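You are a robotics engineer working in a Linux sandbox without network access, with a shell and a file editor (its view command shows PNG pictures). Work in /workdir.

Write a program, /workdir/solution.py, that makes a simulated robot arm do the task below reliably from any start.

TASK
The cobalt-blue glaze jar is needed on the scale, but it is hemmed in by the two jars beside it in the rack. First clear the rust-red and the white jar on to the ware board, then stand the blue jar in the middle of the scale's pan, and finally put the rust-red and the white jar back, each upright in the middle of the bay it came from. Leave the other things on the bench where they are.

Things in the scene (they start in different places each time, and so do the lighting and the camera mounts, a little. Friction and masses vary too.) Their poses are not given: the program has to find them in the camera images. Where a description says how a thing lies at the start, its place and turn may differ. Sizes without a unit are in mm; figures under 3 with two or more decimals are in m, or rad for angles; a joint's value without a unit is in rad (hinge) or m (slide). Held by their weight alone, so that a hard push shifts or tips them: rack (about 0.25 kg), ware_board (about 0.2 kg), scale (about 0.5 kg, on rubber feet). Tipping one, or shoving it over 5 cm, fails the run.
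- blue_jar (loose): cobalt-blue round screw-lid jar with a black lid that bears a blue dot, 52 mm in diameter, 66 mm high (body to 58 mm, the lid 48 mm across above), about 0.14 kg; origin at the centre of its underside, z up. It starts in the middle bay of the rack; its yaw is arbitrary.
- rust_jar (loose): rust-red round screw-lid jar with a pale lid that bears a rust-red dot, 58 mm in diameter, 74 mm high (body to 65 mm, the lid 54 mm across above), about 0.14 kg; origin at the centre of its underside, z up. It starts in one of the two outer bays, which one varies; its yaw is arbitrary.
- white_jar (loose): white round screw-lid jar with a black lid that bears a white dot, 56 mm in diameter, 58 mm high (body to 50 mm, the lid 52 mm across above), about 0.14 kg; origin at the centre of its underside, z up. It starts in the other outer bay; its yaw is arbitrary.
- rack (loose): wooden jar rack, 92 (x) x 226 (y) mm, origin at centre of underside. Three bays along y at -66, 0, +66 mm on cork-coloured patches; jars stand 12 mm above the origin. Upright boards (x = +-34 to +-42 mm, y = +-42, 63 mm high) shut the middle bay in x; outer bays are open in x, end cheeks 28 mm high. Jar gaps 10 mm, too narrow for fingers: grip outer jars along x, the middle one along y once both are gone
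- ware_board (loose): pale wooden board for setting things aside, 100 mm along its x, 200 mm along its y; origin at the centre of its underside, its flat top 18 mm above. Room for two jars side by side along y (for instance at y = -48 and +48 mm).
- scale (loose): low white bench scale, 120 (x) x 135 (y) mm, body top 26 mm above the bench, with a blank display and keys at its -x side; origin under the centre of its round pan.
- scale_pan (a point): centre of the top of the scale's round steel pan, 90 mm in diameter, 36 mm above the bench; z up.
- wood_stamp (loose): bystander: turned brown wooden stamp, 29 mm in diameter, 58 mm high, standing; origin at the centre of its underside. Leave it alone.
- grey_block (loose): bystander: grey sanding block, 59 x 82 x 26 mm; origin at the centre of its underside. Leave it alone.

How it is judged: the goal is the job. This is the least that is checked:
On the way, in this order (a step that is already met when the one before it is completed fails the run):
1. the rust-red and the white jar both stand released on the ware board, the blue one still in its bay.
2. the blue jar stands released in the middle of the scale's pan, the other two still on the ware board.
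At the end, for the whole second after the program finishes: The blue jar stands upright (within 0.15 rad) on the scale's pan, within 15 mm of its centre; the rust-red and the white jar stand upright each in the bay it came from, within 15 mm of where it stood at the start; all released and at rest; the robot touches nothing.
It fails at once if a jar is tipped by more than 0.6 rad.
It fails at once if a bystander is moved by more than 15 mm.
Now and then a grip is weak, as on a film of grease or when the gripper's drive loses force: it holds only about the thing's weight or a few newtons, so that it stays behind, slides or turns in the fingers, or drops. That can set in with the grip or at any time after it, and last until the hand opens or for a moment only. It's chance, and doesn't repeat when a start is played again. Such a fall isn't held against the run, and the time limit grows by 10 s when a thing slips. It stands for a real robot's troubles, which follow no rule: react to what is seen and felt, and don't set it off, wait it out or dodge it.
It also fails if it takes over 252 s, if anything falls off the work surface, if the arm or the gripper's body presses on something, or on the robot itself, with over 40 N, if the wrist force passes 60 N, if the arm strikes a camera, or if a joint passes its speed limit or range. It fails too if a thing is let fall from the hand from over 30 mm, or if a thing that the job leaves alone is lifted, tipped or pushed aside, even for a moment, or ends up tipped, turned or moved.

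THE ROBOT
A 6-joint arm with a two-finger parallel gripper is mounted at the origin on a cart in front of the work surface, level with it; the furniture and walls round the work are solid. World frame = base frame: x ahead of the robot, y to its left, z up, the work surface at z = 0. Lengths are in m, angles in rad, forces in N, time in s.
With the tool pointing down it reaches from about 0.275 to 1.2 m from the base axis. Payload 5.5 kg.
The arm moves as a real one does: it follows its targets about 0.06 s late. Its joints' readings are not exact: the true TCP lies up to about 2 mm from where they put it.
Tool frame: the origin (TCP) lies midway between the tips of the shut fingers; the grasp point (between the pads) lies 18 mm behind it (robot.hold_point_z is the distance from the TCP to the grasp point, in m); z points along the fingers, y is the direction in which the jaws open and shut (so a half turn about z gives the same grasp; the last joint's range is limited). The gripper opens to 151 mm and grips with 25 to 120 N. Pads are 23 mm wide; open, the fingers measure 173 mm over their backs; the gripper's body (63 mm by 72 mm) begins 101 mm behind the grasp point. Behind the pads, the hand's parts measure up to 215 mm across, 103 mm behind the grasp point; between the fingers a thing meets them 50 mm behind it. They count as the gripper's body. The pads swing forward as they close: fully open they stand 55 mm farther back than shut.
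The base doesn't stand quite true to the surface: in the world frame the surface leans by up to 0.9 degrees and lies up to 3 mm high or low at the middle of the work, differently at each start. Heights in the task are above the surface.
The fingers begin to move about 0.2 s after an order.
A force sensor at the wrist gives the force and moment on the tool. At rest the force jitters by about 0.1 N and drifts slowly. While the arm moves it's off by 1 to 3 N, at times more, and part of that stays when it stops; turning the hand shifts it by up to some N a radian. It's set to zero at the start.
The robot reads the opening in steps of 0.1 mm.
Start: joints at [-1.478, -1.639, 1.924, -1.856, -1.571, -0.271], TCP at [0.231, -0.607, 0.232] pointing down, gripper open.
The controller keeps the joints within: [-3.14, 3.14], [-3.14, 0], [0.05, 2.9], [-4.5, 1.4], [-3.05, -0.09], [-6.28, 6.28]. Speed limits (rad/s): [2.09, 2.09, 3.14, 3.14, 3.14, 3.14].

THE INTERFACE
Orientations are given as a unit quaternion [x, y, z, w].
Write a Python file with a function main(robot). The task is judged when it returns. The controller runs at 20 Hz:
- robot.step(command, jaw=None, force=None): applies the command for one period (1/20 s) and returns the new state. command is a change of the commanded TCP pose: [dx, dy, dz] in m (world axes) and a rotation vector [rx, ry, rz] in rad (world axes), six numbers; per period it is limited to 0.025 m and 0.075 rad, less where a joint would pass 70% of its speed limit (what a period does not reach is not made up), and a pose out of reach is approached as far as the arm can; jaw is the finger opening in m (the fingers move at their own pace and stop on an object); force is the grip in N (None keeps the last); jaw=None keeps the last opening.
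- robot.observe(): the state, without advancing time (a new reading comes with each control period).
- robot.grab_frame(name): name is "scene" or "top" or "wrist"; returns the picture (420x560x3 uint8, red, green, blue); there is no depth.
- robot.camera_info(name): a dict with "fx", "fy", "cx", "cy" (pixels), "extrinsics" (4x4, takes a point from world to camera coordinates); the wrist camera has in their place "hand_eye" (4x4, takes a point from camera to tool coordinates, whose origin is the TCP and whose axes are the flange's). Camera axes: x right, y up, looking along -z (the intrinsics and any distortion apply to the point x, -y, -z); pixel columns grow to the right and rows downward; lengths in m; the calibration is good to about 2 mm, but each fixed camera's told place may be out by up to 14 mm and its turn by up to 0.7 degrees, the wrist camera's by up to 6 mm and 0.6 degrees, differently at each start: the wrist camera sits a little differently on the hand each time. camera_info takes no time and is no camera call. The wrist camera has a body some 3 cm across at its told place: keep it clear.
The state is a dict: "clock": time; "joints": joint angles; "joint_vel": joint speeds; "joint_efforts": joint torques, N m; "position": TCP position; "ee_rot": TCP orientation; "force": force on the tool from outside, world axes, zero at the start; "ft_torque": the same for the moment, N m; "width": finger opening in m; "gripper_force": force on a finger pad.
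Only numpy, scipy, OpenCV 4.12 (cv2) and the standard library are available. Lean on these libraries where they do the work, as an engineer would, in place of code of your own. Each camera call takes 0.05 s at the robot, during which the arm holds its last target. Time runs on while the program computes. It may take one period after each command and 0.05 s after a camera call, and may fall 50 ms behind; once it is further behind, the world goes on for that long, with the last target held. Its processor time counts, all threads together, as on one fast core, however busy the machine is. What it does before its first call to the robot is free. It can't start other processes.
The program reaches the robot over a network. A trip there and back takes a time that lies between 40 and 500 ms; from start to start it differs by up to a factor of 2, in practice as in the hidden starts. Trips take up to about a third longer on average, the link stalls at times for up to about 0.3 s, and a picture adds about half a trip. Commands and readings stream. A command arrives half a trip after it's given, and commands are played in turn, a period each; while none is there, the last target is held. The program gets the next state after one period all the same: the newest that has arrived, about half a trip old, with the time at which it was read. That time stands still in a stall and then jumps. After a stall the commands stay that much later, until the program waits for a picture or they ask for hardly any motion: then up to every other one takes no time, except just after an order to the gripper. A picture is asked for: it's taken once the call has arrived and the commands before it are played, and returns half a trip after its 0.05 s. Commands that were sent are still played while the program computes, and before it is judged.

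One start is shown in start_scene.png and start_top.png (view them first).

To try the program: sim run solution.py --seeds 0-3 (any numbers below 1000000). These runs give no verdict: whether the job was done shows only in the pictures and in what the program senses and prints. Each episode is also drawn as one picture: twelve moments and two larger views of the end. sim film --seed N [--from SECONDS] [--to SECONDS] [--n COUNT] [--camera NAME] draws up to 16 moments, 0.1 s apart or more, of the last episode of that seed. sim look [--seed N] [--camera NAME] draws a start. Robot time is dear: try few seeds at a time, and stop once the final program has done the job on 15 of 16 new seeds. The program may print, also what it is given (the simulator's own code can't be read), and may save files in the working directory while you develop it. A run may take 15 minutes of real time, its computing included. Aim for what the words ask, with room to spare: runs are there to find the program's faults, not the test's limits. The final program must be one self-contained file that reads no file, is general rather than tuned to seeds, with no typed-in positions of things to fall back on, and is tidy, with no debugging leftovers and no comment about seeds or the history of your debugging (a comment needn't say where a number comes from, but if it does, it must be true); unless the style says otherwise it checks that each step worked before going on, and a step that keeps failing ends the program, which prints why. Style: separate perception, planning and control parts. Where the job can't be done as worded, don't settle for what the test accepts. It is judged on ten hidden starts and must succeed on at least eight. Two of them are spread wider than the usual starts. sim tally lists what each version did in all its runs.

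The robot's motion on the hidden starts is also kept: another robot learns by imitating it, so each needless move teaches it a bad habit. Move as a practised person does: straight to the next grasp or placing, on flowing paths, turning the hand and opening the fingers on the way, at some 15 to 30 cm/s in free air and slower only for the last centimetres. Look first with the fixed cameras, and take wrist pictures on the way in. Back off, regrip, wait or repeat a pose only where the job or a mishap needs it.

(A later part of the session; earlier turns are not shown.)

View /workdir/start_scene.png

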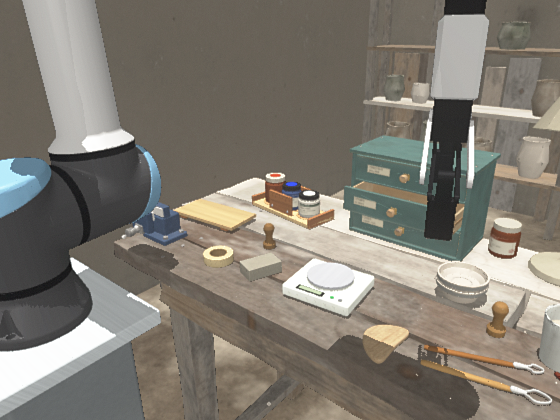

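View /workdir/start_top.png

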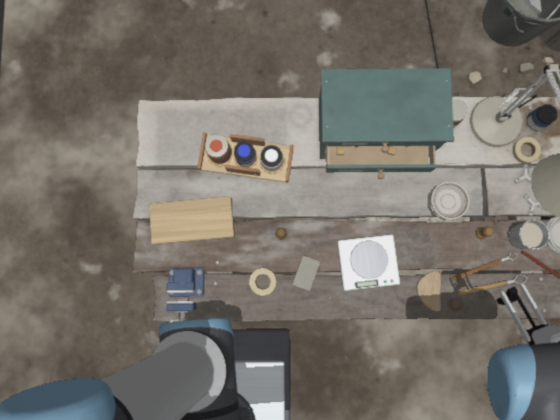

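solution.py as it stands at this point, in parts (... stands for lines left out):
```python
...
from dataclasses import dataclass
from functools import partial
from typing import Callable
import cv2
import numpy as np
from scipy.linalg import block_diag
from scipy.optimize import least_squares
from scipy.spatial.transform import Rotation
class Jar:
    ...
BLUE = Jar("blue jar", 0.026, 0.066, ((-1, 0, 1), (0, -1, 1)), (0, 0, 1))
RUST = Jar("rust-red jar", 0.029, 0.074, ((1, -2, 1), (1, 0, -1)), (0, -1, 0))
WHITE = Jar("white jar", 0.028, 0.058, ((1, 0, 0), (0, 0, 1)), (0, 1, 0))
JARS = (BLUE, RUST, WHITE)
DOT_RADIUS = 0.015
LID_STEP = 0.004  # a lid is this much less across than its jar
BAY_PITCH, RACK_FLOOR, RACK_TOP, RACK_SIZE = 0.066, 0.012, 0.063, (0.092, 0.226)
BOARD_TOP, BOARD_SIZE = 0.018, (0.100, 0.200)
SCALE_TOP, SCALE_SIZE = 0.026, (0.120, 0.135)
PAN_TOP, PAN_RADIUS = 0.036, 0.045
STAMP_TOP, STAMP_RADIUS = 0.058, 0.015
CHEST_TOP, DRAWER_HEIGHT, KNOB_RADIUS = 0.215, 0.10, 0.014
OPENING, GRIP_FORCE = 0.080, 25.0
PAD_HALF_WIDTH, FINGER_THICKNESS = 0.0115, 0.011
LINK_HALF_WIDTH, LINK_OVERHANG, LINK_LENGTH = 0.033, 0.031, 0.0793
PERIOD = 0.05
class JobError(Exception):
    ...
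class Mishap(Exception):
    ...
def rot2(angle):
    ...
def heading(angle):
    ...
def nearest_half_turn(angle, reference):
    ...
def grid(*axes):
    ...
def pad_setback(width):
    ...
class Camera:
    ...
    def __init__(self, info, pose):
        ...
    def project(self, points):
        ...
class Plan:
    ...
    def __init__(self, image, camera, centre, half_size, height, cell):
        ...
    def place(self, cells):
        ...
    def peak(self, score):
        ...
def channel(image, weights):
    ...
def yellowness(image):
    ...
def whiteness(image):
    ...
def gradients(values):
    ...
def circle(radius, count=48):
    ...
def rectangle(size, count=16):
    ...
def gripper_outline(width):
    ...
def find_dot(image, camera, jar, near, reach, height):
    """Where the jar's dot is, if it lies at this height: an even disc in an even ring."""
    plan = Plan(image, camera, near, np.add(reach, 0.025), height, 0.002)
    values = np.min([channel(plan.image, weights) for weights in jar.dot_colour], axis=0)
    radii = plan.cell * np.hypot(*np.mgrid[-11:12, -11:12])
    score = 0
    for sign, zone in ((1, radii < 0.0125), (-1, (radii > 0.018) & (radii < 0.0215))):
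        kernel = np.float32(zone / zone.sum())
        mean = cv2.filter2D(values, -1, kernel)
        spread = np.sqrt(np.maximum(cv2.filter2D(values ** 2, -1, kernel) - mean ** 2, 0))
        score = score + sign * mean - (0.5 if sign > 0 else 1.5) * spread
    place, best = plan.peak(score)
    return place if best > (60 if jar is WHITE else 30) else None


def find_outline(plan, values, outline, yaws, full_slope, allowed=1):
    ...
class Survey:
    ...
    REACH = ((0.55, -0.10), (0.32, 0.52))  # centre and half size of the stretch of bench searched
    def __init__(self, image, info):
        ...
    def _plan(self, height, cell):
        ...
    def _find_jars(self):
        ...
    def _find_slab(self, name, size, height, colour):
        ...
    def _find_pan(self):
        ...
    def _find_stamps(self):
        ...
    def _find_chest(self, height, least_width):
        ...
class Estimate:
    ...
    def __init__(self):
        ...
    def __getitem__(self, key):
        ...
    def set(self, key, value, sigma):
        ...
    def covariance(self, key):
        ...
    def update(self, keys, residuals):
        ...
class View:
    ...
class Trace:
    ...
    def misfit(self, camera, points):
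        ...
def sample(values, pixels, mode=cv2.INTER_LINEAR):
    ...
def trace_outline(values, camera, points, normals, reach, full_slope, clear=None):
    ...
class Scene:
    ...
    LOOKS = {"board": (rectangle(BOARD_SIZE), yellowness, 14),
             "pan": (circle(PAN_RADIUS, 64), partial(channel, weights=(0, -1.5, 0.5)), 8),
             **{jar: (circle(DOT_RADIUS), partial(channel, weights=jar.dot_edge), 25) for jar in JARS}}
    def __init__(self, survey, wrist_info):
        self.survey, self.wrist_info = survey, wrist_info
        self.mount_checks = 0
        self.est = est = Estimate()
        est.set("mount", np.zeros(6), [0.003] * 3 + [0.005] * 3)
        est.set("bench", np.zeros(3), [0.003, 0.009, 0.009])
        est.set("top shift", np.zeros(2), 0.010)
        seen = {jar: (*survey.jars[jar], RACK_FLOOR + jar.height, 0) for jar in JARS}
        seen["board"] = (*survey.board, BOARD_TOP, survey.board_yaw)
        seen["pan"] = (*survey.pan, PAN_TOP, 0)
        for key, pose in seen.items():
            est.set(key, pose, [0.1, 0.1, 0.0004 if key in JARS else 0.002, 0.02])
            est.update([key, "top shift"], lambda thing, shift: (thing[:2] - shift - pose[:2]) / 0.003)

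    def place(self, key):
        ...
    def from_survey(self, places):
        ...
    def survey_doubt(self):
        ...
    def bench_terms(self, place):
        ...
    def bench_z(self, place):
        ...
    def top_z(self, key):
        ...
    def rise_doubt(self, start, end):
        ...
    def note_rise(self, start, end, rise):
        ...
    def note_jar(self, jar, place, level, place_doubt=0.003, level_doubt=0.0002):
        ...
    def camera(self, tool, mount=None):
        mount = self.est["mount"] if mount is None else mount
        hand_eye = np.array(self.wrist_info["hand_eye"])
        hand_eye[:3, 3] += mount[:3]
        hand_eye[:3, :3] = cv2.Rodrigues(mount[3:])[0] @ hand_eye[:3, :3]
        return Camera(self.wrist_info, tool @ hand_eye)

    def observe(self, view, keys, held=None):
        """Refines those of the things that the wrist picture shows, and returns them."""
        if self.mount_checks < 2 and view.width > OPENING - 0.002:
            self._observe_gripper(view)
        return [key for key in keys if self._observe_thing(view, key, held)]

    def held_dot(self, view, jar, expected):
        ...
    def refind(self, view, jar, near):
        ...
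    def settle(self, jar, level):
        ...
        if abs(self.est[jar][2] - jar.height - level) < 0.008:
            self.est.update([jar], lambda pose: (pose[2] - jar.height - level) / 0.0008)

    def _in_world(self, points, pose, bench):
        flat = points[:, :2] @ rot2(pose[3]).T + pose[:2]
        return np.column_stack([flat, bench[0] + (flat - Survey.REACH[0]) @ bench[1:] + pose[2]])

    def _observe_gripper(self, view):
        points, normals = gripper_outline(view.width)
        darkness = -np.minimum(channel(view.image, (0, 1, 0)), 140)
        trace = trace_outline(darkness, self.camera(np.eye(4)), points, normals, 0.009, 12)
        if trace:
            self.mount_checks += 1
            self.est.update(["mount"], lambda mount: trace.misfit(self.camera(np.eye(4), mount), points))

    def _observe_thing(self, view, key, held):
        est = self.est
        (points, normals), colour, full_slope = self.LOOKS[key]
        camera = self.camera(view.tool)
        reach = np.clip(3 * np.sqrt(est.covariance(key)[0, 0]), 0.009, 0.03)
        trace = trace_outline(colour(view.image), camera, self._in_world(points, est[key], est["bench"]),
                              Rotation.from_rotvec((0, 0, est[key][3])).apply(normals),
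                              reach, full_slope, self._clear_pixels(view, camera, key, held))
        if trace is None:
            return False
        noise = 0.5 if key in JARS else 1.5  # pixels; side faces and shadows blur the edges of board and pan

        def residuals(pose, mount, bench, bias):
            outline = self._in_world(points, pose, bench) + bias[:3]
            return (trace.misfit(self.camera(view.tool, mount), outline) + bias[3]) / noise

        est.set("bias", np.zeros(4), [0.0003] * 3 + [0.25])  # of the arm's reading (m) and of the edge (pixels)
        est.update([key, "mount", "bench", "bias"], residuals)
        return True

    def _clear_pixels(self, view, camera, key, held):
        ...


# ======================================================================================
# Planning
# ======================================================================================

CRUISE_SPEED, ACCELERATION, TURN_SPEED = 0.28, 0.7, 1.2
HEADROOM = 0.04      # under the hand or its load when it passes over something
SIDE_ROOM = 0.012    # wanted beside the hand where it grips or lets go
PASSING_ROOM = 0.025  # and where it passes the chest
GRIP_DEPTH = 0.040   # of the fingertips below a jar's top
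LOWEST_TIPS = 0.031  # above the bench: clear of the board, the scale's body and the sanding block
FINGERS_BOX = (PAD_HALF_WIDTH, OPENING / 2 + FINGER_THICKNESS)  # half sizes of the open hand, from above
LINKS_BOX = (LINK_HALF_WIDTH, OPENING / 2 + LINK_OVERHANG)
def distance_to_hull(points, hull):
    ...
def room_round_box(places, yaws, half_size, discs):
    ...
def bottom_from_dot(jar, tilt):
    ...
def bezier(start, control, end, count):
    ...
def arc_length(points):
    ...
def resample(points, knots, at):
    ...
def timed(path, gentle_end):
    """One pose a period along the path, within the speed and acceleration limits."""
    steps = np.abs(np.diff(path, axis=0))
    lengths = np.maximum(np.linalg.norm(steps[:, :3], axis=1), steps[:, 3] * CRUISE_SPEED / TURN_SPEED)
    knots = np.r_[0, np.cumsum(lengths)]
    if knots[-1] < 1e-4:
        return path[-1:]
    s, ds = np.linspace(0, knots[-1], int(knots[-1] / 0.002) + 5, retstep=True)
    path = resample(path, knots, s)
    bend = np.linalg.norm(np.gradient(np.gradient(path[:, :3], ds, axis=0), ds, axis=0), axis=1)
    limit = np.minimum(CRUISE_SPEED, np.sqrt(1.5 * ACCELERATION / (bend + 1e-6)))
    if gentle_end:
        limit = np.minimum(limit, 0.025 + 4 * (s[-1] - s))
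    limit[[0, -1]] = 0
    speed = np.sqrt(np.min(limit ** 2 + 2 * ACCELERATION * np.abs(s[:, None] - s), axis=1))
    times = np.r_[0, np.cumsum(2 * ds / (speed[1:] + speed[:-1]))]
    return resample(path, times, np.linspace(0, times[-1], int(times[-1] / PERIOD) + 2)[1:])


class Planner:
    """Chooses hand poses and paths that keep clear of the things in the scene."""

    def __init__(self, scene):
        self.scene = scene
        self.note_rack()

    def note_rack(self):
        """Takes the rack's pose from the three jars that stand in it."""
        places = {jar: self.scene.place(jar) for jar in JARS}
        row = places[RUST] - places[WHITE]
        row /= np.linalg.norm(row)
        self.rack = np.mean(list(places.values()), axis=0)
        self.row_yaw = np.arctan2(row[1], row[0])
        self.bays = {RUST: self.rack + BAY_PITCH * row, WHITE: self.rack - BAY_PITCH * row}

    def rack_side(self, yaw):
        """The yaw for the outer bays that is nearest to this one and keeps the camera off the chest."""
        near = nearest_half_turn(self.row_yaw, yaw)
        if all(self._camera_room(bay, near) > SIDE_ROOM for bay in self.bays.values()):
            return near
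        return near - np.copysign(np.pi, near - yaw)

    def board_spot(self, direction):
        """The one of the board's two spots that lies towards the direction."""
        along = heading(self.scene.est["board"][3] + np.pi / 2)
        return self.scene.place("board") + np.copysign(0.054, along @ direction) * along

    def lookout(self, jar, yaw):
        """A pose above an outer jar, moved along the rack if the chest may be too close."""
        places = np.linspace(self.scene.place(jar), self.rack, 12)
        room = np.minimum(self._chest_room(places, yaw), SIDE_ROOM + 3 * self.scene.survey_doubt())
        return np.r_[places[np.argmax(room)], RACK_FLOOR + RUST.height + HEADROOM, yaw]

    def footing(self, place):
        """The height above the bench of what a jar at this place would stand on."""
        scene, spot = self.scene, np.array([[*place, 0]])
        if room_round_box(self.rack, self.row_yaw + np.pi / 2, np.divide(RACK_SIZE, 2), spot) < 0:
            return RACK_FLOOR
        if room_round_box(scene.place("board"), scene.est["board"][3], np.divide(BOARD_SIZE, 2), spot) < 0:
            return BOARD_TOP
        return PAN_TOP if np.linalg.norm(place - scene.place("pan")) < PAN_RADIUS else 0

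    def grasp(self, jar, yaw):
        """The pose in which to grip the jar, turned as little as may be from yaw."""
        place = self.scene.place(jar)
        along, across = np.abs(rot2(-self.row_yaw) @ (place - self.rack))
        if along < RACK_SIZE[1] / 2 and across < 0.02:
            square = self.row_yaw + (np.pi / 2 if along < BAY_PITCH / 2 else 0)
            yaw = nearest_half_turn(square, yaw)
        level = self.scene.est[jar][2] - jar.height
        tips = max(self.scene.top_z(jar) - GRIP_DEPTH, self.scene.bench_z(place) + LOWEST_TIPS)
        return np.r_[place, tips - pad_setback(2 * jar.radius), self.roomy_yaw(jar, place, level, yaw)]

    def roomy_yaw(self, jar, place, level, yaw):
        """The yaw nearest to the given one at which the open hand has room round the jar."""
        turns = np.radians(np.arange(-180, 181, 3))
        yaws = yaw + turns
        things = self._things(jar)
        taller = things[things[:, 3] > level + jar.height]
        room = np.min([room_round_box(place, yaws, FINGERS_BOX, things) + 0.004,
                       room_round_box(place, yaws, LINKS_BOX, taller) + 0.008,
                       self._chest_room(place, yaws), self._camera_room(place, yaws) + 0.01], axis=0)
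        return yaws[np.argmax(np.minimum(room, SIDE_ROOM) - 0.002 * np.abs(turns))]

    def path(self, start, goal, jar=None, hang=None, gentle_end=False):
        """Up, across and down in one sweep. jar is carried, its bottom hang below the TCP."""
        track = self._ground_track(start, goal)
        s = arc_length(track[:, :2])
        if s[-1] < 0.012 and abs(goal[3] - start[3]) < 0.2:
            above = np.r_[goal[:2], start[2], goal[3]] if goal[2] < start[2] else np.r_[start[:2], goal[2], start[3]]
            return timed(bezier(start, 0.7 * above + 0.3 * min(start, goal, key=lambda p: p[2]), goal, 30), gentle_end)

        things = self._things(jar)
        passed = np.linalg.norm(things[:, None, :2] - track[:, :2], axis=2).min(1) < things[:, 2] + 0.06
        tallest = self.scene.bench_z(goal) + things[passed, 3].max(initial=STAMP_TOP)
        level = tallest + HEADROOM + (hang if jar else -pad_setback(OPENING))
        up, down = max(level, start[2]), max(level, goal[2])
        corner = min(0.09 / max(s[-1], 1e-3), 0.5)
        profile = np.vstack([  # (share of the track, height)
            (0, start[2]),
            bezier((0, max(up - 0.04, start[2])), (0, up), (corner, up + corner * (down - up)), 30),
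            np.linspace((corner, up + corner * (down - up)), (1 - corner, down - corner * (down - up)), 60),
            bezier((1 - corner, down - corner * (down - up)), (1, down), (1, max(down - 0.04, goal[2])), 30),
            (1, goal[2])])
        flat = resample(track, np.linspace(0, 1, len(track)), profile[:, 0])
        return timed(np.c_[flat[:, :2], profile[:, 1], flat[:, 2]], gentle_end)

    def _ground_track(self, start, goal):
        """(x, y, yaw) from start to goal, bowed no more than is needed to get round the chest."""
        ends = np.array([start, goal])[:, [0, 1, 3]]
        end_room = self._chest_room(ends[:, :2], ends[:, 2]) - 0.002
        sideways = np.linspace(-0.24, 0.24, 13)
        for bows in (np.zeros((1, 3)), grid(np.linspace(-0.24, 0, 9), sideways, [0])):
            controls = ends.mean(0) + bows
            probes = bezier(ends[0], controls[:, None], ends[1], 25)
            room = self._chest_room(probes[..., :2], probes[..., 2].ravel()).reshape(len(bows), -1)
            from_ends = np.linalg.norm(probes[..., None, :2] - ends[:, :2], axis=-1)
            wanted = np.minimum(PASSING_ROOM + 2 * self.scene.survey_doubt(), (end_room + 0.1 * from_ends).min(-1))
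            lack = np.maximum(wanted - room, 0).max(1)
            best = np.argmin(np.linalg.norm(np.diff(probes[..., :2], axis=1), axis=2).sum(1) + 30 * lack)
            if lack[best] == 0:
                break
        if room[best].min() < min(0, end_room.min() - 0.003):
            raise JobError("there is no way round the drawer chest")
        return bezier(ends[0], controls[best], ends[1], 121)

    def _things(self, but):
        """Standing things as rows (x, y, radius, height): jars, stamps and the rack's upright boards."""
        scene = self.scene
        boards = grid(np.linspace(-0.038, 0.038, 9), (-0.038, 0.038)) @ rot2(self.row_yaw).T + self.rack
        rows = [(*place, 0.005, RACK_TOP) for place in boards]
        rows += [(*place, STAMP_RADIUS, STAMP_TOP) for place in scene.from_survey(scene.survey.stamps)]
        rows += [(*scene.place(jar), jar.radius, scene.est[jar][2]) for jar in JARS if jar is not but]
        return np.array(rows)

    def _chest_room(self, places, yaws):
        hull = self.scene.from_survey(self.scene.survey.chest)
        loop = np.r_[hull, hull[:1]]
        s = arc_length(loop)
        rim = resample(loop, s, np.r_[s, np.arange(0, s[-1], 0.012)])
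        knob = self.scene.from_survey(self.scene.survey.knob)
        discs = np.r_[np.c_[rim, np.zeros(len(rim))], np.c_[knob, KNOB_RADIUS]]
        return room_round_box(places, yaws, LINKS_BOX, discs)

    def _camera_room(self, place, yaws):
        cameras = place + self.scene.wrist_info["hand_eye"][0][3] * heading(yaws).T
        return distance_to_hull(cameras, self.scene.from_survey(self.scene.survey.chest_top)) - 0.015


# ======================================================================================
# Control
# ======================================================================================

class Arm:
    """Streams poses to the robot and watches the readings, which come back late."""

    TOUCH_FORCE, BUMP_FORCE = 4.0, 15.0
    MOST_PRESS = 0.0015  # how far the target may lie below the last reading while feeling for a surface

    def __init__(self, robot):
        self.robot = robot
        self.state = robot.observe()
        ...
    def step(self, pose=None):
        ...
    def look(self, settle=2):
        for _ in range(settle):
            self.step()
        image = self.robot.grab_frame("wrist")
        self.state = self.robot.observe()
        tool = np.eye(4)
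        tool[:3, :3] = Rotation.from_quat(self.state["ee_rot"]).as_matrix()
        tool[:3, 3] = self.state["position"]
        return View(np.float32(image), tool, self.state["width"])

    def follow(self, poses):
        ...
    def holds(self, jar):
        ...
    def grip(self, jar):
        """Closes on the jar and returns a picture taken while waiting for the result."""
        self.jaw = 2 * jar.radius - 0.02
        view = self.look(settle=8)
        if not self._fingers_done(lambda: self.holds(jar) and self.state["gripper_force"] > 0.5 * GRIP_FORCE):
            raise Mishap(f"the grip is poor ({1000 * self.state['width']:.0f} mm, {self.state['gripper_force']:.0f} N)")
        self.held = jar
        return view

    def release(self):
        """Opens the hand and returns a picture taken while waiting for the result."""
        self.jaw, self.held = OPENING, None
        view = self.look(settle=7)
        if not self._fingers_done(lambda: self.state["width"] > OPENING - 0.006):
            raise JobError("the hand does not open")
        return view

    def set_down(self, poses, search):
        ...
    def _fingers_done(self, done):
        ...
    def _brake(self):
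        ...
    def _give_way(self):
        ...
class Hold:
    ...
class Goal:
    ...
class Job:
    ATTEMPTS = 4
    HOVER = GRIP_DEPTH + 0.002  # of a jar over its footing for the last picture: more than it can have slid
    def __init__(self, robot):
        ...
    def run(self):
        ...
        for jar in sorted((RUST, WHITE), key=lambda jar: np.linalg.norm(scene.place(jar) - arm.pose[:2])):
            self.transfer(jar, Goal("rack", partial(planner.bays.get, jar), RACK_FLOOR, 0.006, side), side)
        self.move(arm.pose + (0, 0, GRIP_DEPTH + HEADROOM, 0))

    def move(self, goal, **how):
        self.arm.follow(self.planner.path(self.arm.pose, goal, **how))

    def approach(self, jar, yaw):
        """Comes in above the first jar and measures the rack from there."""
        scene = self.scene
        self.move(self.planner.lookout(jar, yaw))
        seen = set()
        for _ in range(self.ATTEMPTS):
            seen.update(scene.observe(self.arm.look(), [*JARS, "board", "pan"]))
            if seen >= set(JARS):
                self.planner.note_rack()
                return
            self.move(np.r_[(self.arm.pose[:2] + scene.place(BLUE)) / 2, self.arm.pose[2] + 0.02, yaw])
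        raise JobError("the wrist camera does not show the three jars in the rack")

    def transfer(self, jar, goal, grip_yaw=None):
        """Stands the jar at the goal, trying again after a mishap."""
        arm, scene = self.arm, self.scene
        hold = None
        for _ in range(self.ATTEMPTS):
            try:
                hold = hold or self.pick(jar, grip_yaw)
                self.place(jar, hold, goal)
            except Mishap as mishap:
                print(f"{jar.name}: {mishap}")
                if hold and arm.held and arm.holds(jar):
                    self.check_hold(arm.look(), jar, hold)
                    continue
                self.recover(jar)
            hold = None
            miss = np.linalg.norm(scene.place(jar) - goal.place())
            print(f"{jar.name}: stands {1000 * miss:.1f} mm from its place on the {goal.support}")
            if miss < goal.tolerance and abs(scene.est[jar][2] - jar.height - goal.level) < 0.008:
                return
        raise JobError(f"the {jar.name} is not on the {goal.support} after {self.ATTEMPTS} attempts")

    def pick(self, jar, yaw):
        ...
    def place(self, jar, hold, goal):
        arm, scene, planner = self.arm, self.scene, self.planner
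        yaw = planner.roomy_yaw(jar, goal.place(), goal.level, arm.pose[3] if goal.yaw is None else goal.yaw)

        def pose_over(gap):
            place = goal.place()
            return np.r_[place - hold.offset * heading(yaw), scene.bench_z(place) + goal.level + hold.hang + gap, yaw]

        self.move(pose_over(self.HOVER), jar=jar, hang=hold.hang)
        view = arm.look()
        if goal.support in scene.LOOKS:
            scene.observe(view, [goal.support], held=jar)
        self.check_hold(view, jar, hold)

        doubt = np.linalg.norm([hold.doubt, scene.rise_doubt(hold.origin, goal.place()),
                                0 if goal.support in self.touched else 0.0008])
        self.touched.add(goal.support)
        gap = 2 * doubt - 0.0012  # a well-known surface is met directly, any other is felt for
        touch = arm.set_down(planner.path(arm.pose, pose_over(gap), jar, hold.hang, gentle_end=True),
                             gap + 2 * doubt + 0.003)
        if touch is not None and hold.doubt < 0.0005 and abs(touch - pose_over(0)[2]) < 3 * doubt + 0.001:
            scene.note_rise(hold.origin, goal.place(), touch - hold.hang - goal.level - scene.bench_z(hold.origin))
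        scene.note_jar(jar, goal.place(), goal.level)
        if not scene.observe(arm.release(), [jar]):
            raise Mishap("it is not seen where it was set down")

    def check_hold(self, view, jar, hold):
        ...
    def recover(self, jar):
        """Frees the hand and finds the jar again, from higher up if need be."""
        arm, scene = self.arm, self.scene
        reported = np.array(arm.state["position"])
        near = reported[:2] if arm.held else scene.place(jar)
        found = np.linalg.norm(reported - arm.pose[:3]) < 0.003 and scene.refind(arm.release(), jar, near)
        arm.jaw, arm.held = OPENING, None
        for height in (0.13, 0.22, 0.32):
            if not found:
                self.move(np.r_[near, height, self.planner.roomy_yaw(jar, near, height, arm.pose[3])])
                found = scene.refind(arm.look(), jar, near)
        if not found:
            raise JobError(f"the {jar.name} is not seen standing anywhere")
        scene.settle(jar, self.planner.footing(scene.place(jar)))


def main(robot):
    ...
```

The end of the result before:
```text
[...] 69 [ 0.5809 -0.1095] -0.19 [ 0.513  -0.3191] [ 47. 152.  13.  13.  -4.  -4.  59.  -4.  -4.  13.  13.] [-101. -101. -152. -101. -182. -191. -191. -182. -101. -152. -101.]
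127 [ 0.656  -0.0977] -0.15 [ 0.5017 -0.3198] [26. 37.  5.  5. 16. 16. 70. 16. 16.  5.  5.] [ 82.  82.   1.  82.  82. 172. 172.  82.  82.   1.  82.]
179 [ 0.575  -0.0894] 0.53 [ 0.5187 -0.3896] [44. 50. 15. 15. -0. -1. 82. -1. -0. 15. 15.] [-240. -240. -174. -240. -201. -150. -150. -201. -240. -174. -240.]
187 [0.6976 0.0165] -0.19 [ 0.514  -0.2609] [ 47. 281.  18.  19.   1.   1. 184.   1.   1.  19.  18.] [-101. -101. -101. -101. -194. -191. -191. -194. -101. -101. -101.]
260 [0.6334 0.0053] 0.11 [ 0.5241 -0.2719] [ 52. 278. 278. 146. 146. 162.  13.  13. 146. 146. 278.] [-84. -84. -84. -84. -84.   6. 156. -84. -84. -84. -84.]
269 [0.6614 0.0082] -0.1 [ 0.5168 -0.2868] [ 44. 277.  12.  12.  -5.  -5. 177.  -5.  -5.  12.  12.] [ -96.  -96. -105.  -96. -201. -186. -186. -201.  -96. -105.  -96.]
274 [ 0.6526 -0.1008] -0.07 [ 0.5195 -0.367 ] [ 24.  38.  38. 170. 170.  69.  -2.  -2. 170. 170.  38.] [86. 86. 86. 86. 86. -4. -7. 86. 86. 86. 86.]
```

```bash
cd /workdir; python3 -c "
exec(open('dev/ld.py').read())
I=[]
for i,K in (('aeb79',(-4,-3,-2,-1)),('8207e',(-7,-6,-5,-1)),('b8510',(-4,-3,-2,-1))):
    _,L,P=load(i); I+=[P[k][1] for k in K]
mont(I)"
```

View /workdir/m.png

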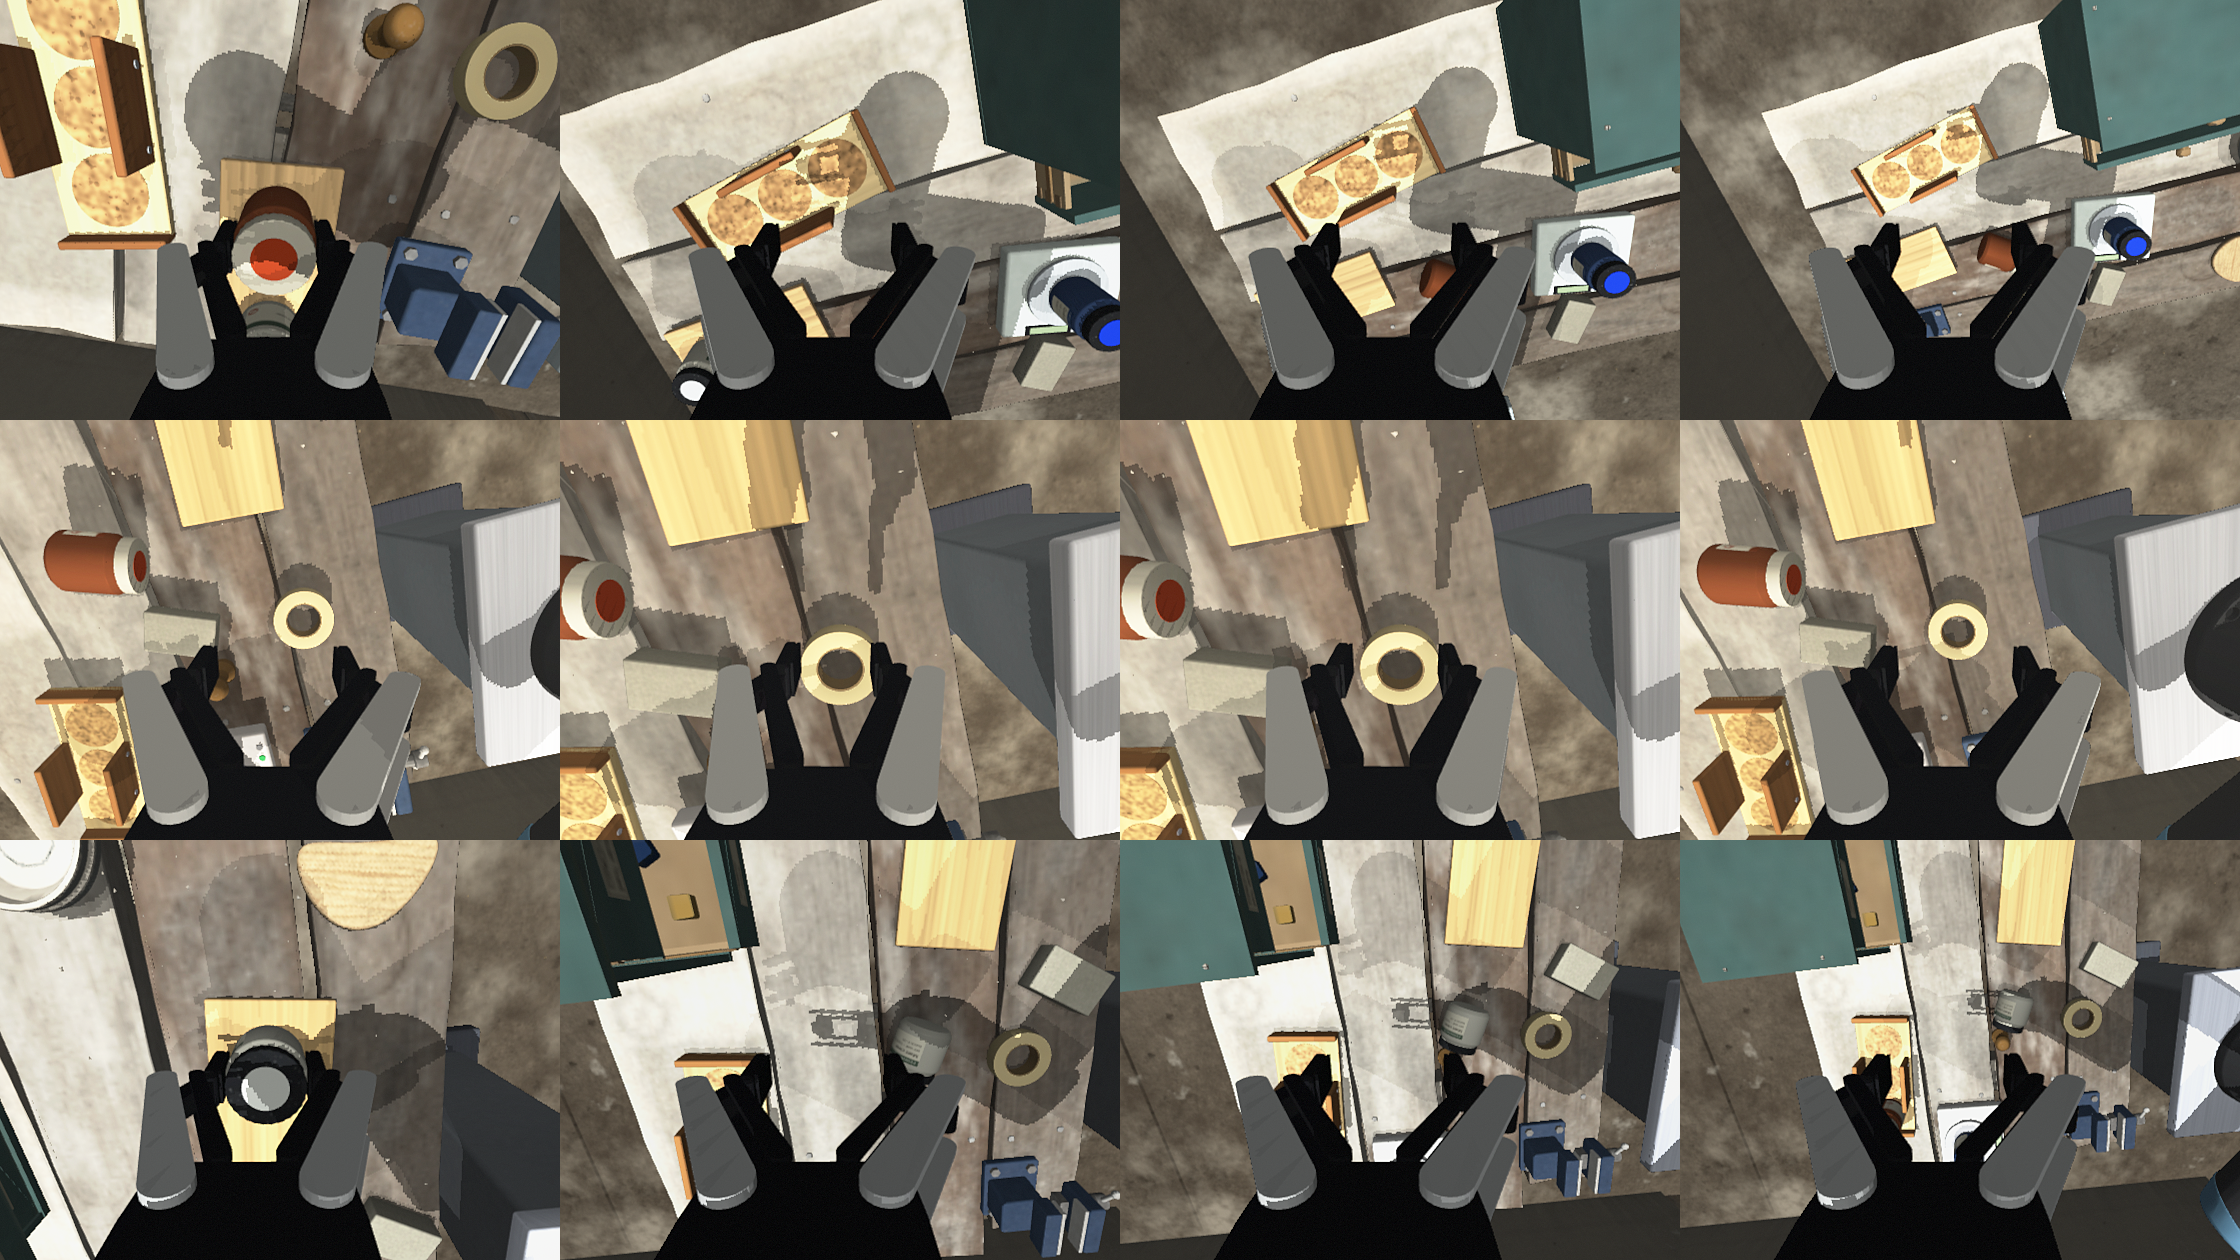

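```bash
cd /workdir; python3 - <<'E'
exec(open('dev/ed.py').read())
between("    score = 0\n    for sign, zone","    return place if best",'''
    def mean_and_spread(zone):
        mean, square = (cv2.filter2D(v, -1, np.float32(zone / zone.sum())) for v in (values, values ** 2))
        return mean, np.sqrt(np.maximum(square - mean ** 2, 0))

    disc, disc_spread = mean_and_spread(radii < 0.0125)
    ring, ring_spread = mean_and_spread((radii > 0.018) & (radii < 0.0215))
    place, best = plan.peak(disc - np.maximum(ring, 0) - 0.5 * disc_spread - 1.5 * ring_spread)
''')
rep("(60 if jar is WHITE else 30)","(40 if jar is WHITE else 22)")
rep("        self.mount_checks = 0\n","")
rep("""        if self.mount_checks < 2 and view.width > OPENING - 0.002:
            self._observe_gripper(view)
""","")
between("    def _observe_gripper","    def _observe_thing","")
rep("    def observe(self, view",'''    def check_mount(self, view):
        """Corrects the camera's mount by where the open fingers and the palm show. False if they do not."""
        points, normals = gripper_outline(view.width)
        darkness = -np.minimum(channel(view.image, (0, 1, 0)), 140)
        trace = trace_outline(darkness, self.camera(np.eye(4)), points, normals, 0.009, 12)
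        if trace:
            self.est.update(["mount"], lambda mount: trace.misfit(self.camera(np.eye(4), mount), points))
        return trace is not None

    def observe(self, view''')
between("    def approach(","    def transfer(",'''    def approach(self, jar, yaw):
        """Comes in above the first jar and measures the rack from there."""
        arm, scene = self.arm, self.scene
        pose = self.planner.lookout(jar, yaw)
        seen, mount_checked = set(), False
        for _ in range(self.ATTEMPTS):
            self.move(pose)
            view = arm.look()
            mount_checked = mount_checked or scene.check_mount(view)
            seen.update(scene.observe(view, [*JARS, "board", "pan"]))
            if mount_checked and seen >= set(JARS):
                self.planner.note_rack()
                return
            pose = np.r_[(pose[:2] + scene.place(BLUE)) / 2, pose[2] + 0.02, yaw]
        raise JobError("the wrist camera does not show the fingers and the three jars in the rack")

''')
rep("        taller = things[","        things = things[things[:, 3] > level + jar.height - GRIP_DEPTH]\n        taller = things[")
between("        along = heading(self.scene.est","    def lookout",'''        yaw = self.scene.est["board"][3]
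        along = heading(yaw + np.pi / 2)
        spot = self.scene.place("board") + np.copysign(0.054, along @ direction) * along
        spots = np.linspace(spot, spot - 0.01 * heading(yaw), 6)
        return spots[np.argmax(np.minimum(self._chest_room(spots, 0), SIDE_ROOM))]

''')
rep("two spots that lies towards the direction.","two spots that lies towards the direction, eased away from a close chest.")
rep("BUMP_FORCE = 4.0, 15.0","BUMP_FORCE = 4.0, 25.0")
rep("HEADROOM = 0.04 ","HEADROOM = 0.035")
rep("RACK_FLOOR + RUST.height + HEADROOM, yaw]","RACK_FLOOR + RUST.height + HEADROOM + 0.005, yaw]")
rep("""        tool = np.eye(4)
        tool[:3, :3] = Rot""","""        self._await(lambda: np.linalg.norm(self.state["position"] - self.pose[:3]) < 0.002)
        tool = np.eye(4)
        tool[:3, :3] = Rot""")
s=s.replace("_fingers_done","_await")
rep("    def _await(self, done):\n",'    def _await(self, done):\n        """Holds still until the readings satisfy done(), for no longer than a stalled link needs."""\n')
rep("        if not scene.observe(arm.release(), [jar]):","        if jar not in scene.observe(arm.release(), [jar, *landmarks]):")
rep("""        if goal.support in scene.LOOKS:
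            scene.observe(view, [goal.support], held=jar)
""","""        landmarks = scene.LOOKS.keys() & {goal.support}
        scene.observe(view, landmarks, held=jar)
""")
rep("is not seen standing anywhere","is not seen standing upright; it may have fallen over")
save()
E
cat > dev/replay.py <<'E'
exec(open('dev/ld.py').read())
import solution,io,contextlib
cv2.setNumThreads(1)
for i in '3559f 5749b 6552e a8a1c 336b5 0d012 c2c8c cf26f 9153f 767f7 0f811 7e250 289f0'.split():
  info,L,P=load(i); out=[]
  for g in (1,.6,1.2,(1.08,1,.9),(.9,1,1.08)):
    Q=[(n,np.uint8(np.clip(im*np.array(g,float),0,255)),s) for n,im,s in P]
    try: sc=Scene(Survey(Q[0][1],info['top']),info['wrist'])
    except JobError as e: out.append(str(e)); continue
    v=view(Q[1]); m=sc.check_mount(v); n=sc.observe(v,[*JARS,'board','pan']); p0=sc.place('pan')
    H=''
    for k in range(2,17):
        h=[j for j in JARS if sc.held_dot(view(Q[k]),j,np.array([0,0,-.045])) is not None]; H+=h[0].name[0] if len(h)==1 else str(len(h))
        if k==3: b=sc.observe(view(Q[3]),['board'],RUST if H[0]=='r' else WHITE)
    p=sc.observe(view(Q[9]),['pan'],BLUE)
    if g==1: ref=sc.place('pan'); mt=np.round(sc.est['mount']*1000,1); d0=np.round((ref-p0)*1000,1)
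    out.append(f"m{int(m)} j{sum(j in n for j in JARS)} b{len(b)} p{len(p)} {np.linalg.norm(sc.place('pan')-ref)*1000:.1f} {H if set(H)-set('rwb') else ''}")
  fp=[]
  for k in range(1,17):
    v=view(P[k])
    for j in JARS:
        s2=Scene(sc.survey,info['wrist']); s2.est.set('mount',sc.est['mount'],.0005); s2.est.set('bench',sc.est['bench'],.0005)
        for o in JARS: s2.note_jar(o,(1.2,0),0)
        if s2.refind(v,j,v.tool[:2,3]) and abs(Planner(sc).footing(s2.place(j))-(s2.est[j][2]-j.height))>.007: fp.append((k,j.name,s2.est[j][:3]))
  print(i,mt,d0,out,fp)
E
python3 dev/replay.py
```

```text
3559f [ 2.9  2.4 -0.7 -2.6 -0.  -7. ] [ 0.1 -2.9] ['m1 j3 b1 p1 0.0 ', 'm1 j3 b1 p1 0.2 ', 'm1 j3 b1 p1 0.2 ', 'm1 j3 b1 p1 0.1 ', 'm1 j3 b1 p1 0.0 '] [(1, 'white jar', array([ 0.6996, -0.0289,  0.0771])), (3, 'white jar', array([0.4632, 0.0392, 0.1215])), (6, 'rust-red jar', array([ 0.462 , -0.0668,  0.1338])), (9, 'blue jar', array([ 0.5121, -0.2877,  0.1449])), (12, 'rust-red jar', array([ 0.6363, -0.1436,  0.1278])), (15, 'white jar', array([ 0.7004, -0.0282,  0.1144]))]
5749b [-2.2 -0.1 -3.8  3.   0.9  2.1] [ 0.4 -3. ] ['m1 j3 b1 p1 0.0 ', 'm1 j3 b1 p1 0.1 ', 'm1 j3 b1 p1 0.2 ', 'm1 j3 b1 p1 0.0 ', 'm1 j3 b1 p1 0.0 '] [(3, 'white jar', array([0.5113, 0.141 , 0.121 ])), (6, 'rust-red jar', array([0.4969, 0.0456, 0.136 ])), (9, 'blue jar', array([ 0.3775, -0.2874,  0.1453])), (10, 'blue jar', array([ 0.3807, -0.2927,  0.11  ])), (12, 'rust-red jar', array([ 0.5722, -0.1738,  0.1274])), (15, 'white jar', array([ 0.6094, -0.0472,  0.1136]))]
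6552e [-0.2  1.4  0.5  5.1 -0.3  3.6] [2.1 1.2] ['m1 j3 b1 p1 0.0 ', 'm1 j3 b1 p1 0.1 ', 'm1 j3 b1 p1 0.2 ', 'm1 j3 b1 p1 0.0 ', 'm1 j3 b1 p1 0.0 '] [(3, 'white jar', array([0.5063, 0.0151, 0.1196])), (6, 'rust-red jar', array([ 0.4914, -0.0884,  0.1348])), (9, 'blue jar', array([ 0.4909, -0.3415,  0.1437])), (9, 'rust-red jar', array([ 0.4986, -0.1086,  0.1078])), (12, 'rust-red jar', array([ 0.6503, -0.1422,  0.1275])), (15, 'white jar', array([ 0.6962, -0.0186,  0.1132]))]
a8a1c [ 5.1  1.8 -1.2 10.7  5.8  1.9] [-2.6  2.7] ['m1 j3 b1 p1 0.0 ', 'm1 j3 b1 p1 0.2 ', 'm1 j3 b1 p0 3.7 ', 'm1 j3 b1 p1 0.2 ', 'm1 j3 b1 p1 0.3 '] [(1, 'white jar', array([ 0.674 , -0.1474,  0.0773])), (3, 'white jar', array([ 0.37  , -0.4245,  0.1211])), (6, 'rust-red jar', array([ 0.3853, -0.3258,  0.133 ])), (9, 'blue jar', array([0.5485, 0.0643, 0.1453])), (10, 'blue jar', array([0.544 , 0.0689, 0.114 ])), (12, 'rust-red jar', array([ 0.7144, -0.0255,  0.1297])), (15, 'white jar', array([ 0.6731, -0.151 ,  0.1152]))]
336b5 [ 3.3 -0.4  0.3  0.4  4.  -0.2] [-0.6 -2.6] ['m1 j3 b1 p1 0.0 ', 'm1 j3 b1 p1 0.1 ', 'm1 j3 b1 p1 0.3 ', 'm1 j3 b1 p1 0.0 ', 'm1 j3 b1 p1 0.1 '] [(3, 'rust-red jar', array([0.4591, 0.0233, 0.1352])), (6, 'white jar', array([0.4542, 0.1331, 0.1193])), (9, 'blue jar', array([ 0.5197, -0.3778,  0.1452])), (12, 'rust-red jar', array([ 0.6783, -0.1307,  0.1289])), (15, 'white jar', array([0.6725, 0.0015, 0.1146]))]
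0d012 [ 0.5  5.4  1.6 -4.6  5.4 -0.8] [-2.4 -0.6] ['m1 j3 b1 p1 0.0 ', 'm1 j3 b1 p1 0.2 ', 'm1 j3 b1 p1 0.4 ', 'm1 j3 b1 p1 0.0 ', 'm1 j3 b1 p1 0.0 '] [(3, 'rust-red jar', array([0.4831, 0.0517, 0.1358])), (6, 'white jar', array([ 0.4776, -0.0569,  0.1198])), (9, 'blue jar', array([ 0.4045, -0.2967,  0.1431])), (12, 'white jar', array([ 0.6357, -0.0915,  0.1143])), (15, 'rust-red jar', array([0.65  , 0.0397, 0.1301]))]
c2c8c [ 1.2 -0.4  0.4 -4.3  5.2 -0.9] [-5.1  1.2] ['m1 j3 b1 p1 0.0 ', 'm1 j3 b1 p1 0.2 ', 'm1 j3 b1 p0 5.0 ', 'm1 j3 b1 p1 0.2 ', 'm1 j3 b1 p1 1.0 '] [(3, 'rust-red jar', array([0.4535, 0.0848, 0.1333])), (6, 'white jar', array([ 0.4697, -0.022 ,  0.1206])), (9, 'blue jar', array([ 0.4363, -0.3526,  0.1436])), (12, 'white jar', array([ 0.6604, -0.0634,  0.1148])), (15, 'rust-red jar', array([0.6603, 0.0683, 0.1283]))]
cf26f [ 0.7  0.6  1.3 -1.9  3.2  0.6] [-0.3  0.9] ['m1 j3 b1 p1 0.0 ', 'm1 j3 b1 p1 0.1 ', 'm1 j3 b1 p1 0.1 ', 'm1 j3 b1 p1 0.0 ', 'm1 j3 b1 p1 0.0 '] [(3, 'white jar', array([ 0.4474, -0.3067,  0.1192])), (6, 'rust-red jar', array([ 0.436 , -0.406 ,  0.1329])), (9, 'blue jar', array([ 0.5436, -0.0446,  0.1424])), (12, 'white jar', array([0.6871, 0.0296, 0.1136])), (15, 'rust-red jar', array([ 0.7116, -0.1001,  0.1273]))]
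9153f [ 0.2  1.4 -5.   0.8  2.9  5.3] [-1.   1.5] ['m1 j3 b1 p1 0.0 ', 'm1 j3 b1 p1 0.1 ', 'm1 j3 b1 p1 0.0 ', 'm1 j3 b1 p1 0.1 ', 'm1 j3 b1 p1 0.0 '] [(3, 'rust-red jar', array([ 0.5177, -0.2991,  0.132 ])), (6, 'white jar', array([ 0.5134, -0.4025,  0.1206])), (9, 'blue jar', array([0.4674, 0.0727, 0.1459])), (12, 'rust-red jar', array([0.602 , 0.0722, 0.1284])), (15, 'white jar', array([ 0.5948, -0.0593,  0.113 ]))]
767f7 [3.8 2.2 1.8 2.9 5.3 1.7] [0.6 1.4] ['m1 j3 b1 p1 0.0 ', 'm1 j3 b1 p1 0.2 000wwwbbb000www', 'm1 j3 b1 p1 0.1 ', 'm1 j3 b1 p1 0.0 ', 'm1 j3 b1 p1 0.0 000wwwbbb000www'] [(3, 'rust-red jar', array([ 0.4768, -0.2627,  0.1327])), (6, 'white jar', array([ 0.4877, -0.3713,  0.1205])), (9, 'blue jar', array([0.5133, 0.0593, 0.1443])), (12, 'rust-red jar', array([0.6423, 0.0796, 0.1281])), (13, 'blue jar', array([0.5077, 0.0648, 0.0941])), (15, 'white jar', array([ 0.658 , -0.0512,  0.1131]))]
0f811 [ 3.5  3.5  0.1 -5.8  3.7 -1.3] [-0.2 -0.6] ['m1 j3 b1 p1 0.0 ', 'm1 j3 b1 p1 0.0 ', 'm1 j3 b1 p1 0.1 ', 'm1 j3 b1 p1 0.0 ', 'm1 j3 b1 p1 0.0 '] [(3, 'rust-red jar', array([ 0.499 , -0.3778,  0.1247])), (6, 'white jar', array([ 0.4998, -0.2833,  0.1138])), (9, 'blue jar', array([ 0.4843, -0.0037,  0.1383])), (12, 'white jar', array([ 0.6438, -0.0038,  0.1071])), (15, 'rust-red jar', array([ 0.6749, -0.1315,  0.121 ]))]
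7e250 [ 4.3 -0.1  2.6  2.6  4.7 -2.7] [-4.4 -4.7] ['m1 j3 b1 p1 0.0 ', 'm1 j3 b1 p1 0.1 ', 'm1 j3 b1 p1 0.1 ', 'm1 j3 b1 p1 0.0 ', 'm1 j3 b1 p1 0.0 '] [(3, 'white jar', array([ 0.5324, -0.0836,  0.1207])), (6, 'rust-red jar', array([0.527 , 0.0246, 0.135 ])), (9, 'blue jar', array([ 0.5255, -0.3834,  0.1449])), (12, 'white jar', array([ 0.6602, -0.1426,  0.1153])), (14, 'white jar', array([ 0.6582, -0.1378,  0.0772])), (15, 'rust-red jar', array([ 0.7113, -0.0211,  0.1302]))]
289f0 [-1.7  0.7  2.2  0.6  0.5 -5.6] [ 0.8 -4. ] ['m1 j3 b1 p1 0.0 ', 'm1 j3 b1 p1 0.0 ', 'm1 j3 b1 p1 0.1 ', 'm1 j3 b1 p1 0.0 ', 'm1 j3 b1 p1 0.1 '] [(3, 'white jar', array([ 0.5433, -0.038 ,  0.1194])), (6, 'rust-red jar', array([0.5371, 0.0681, 0.1363])), (9, 'blue jar', array([ 0.4789, -0.3041,  0.1445])), (12, 'white jar', array([ 0.6849, -0.1365,  0.114 ])), (15, 'rust-red jar', array([ 0.7071, -0.0068,  0.1291]))]
```

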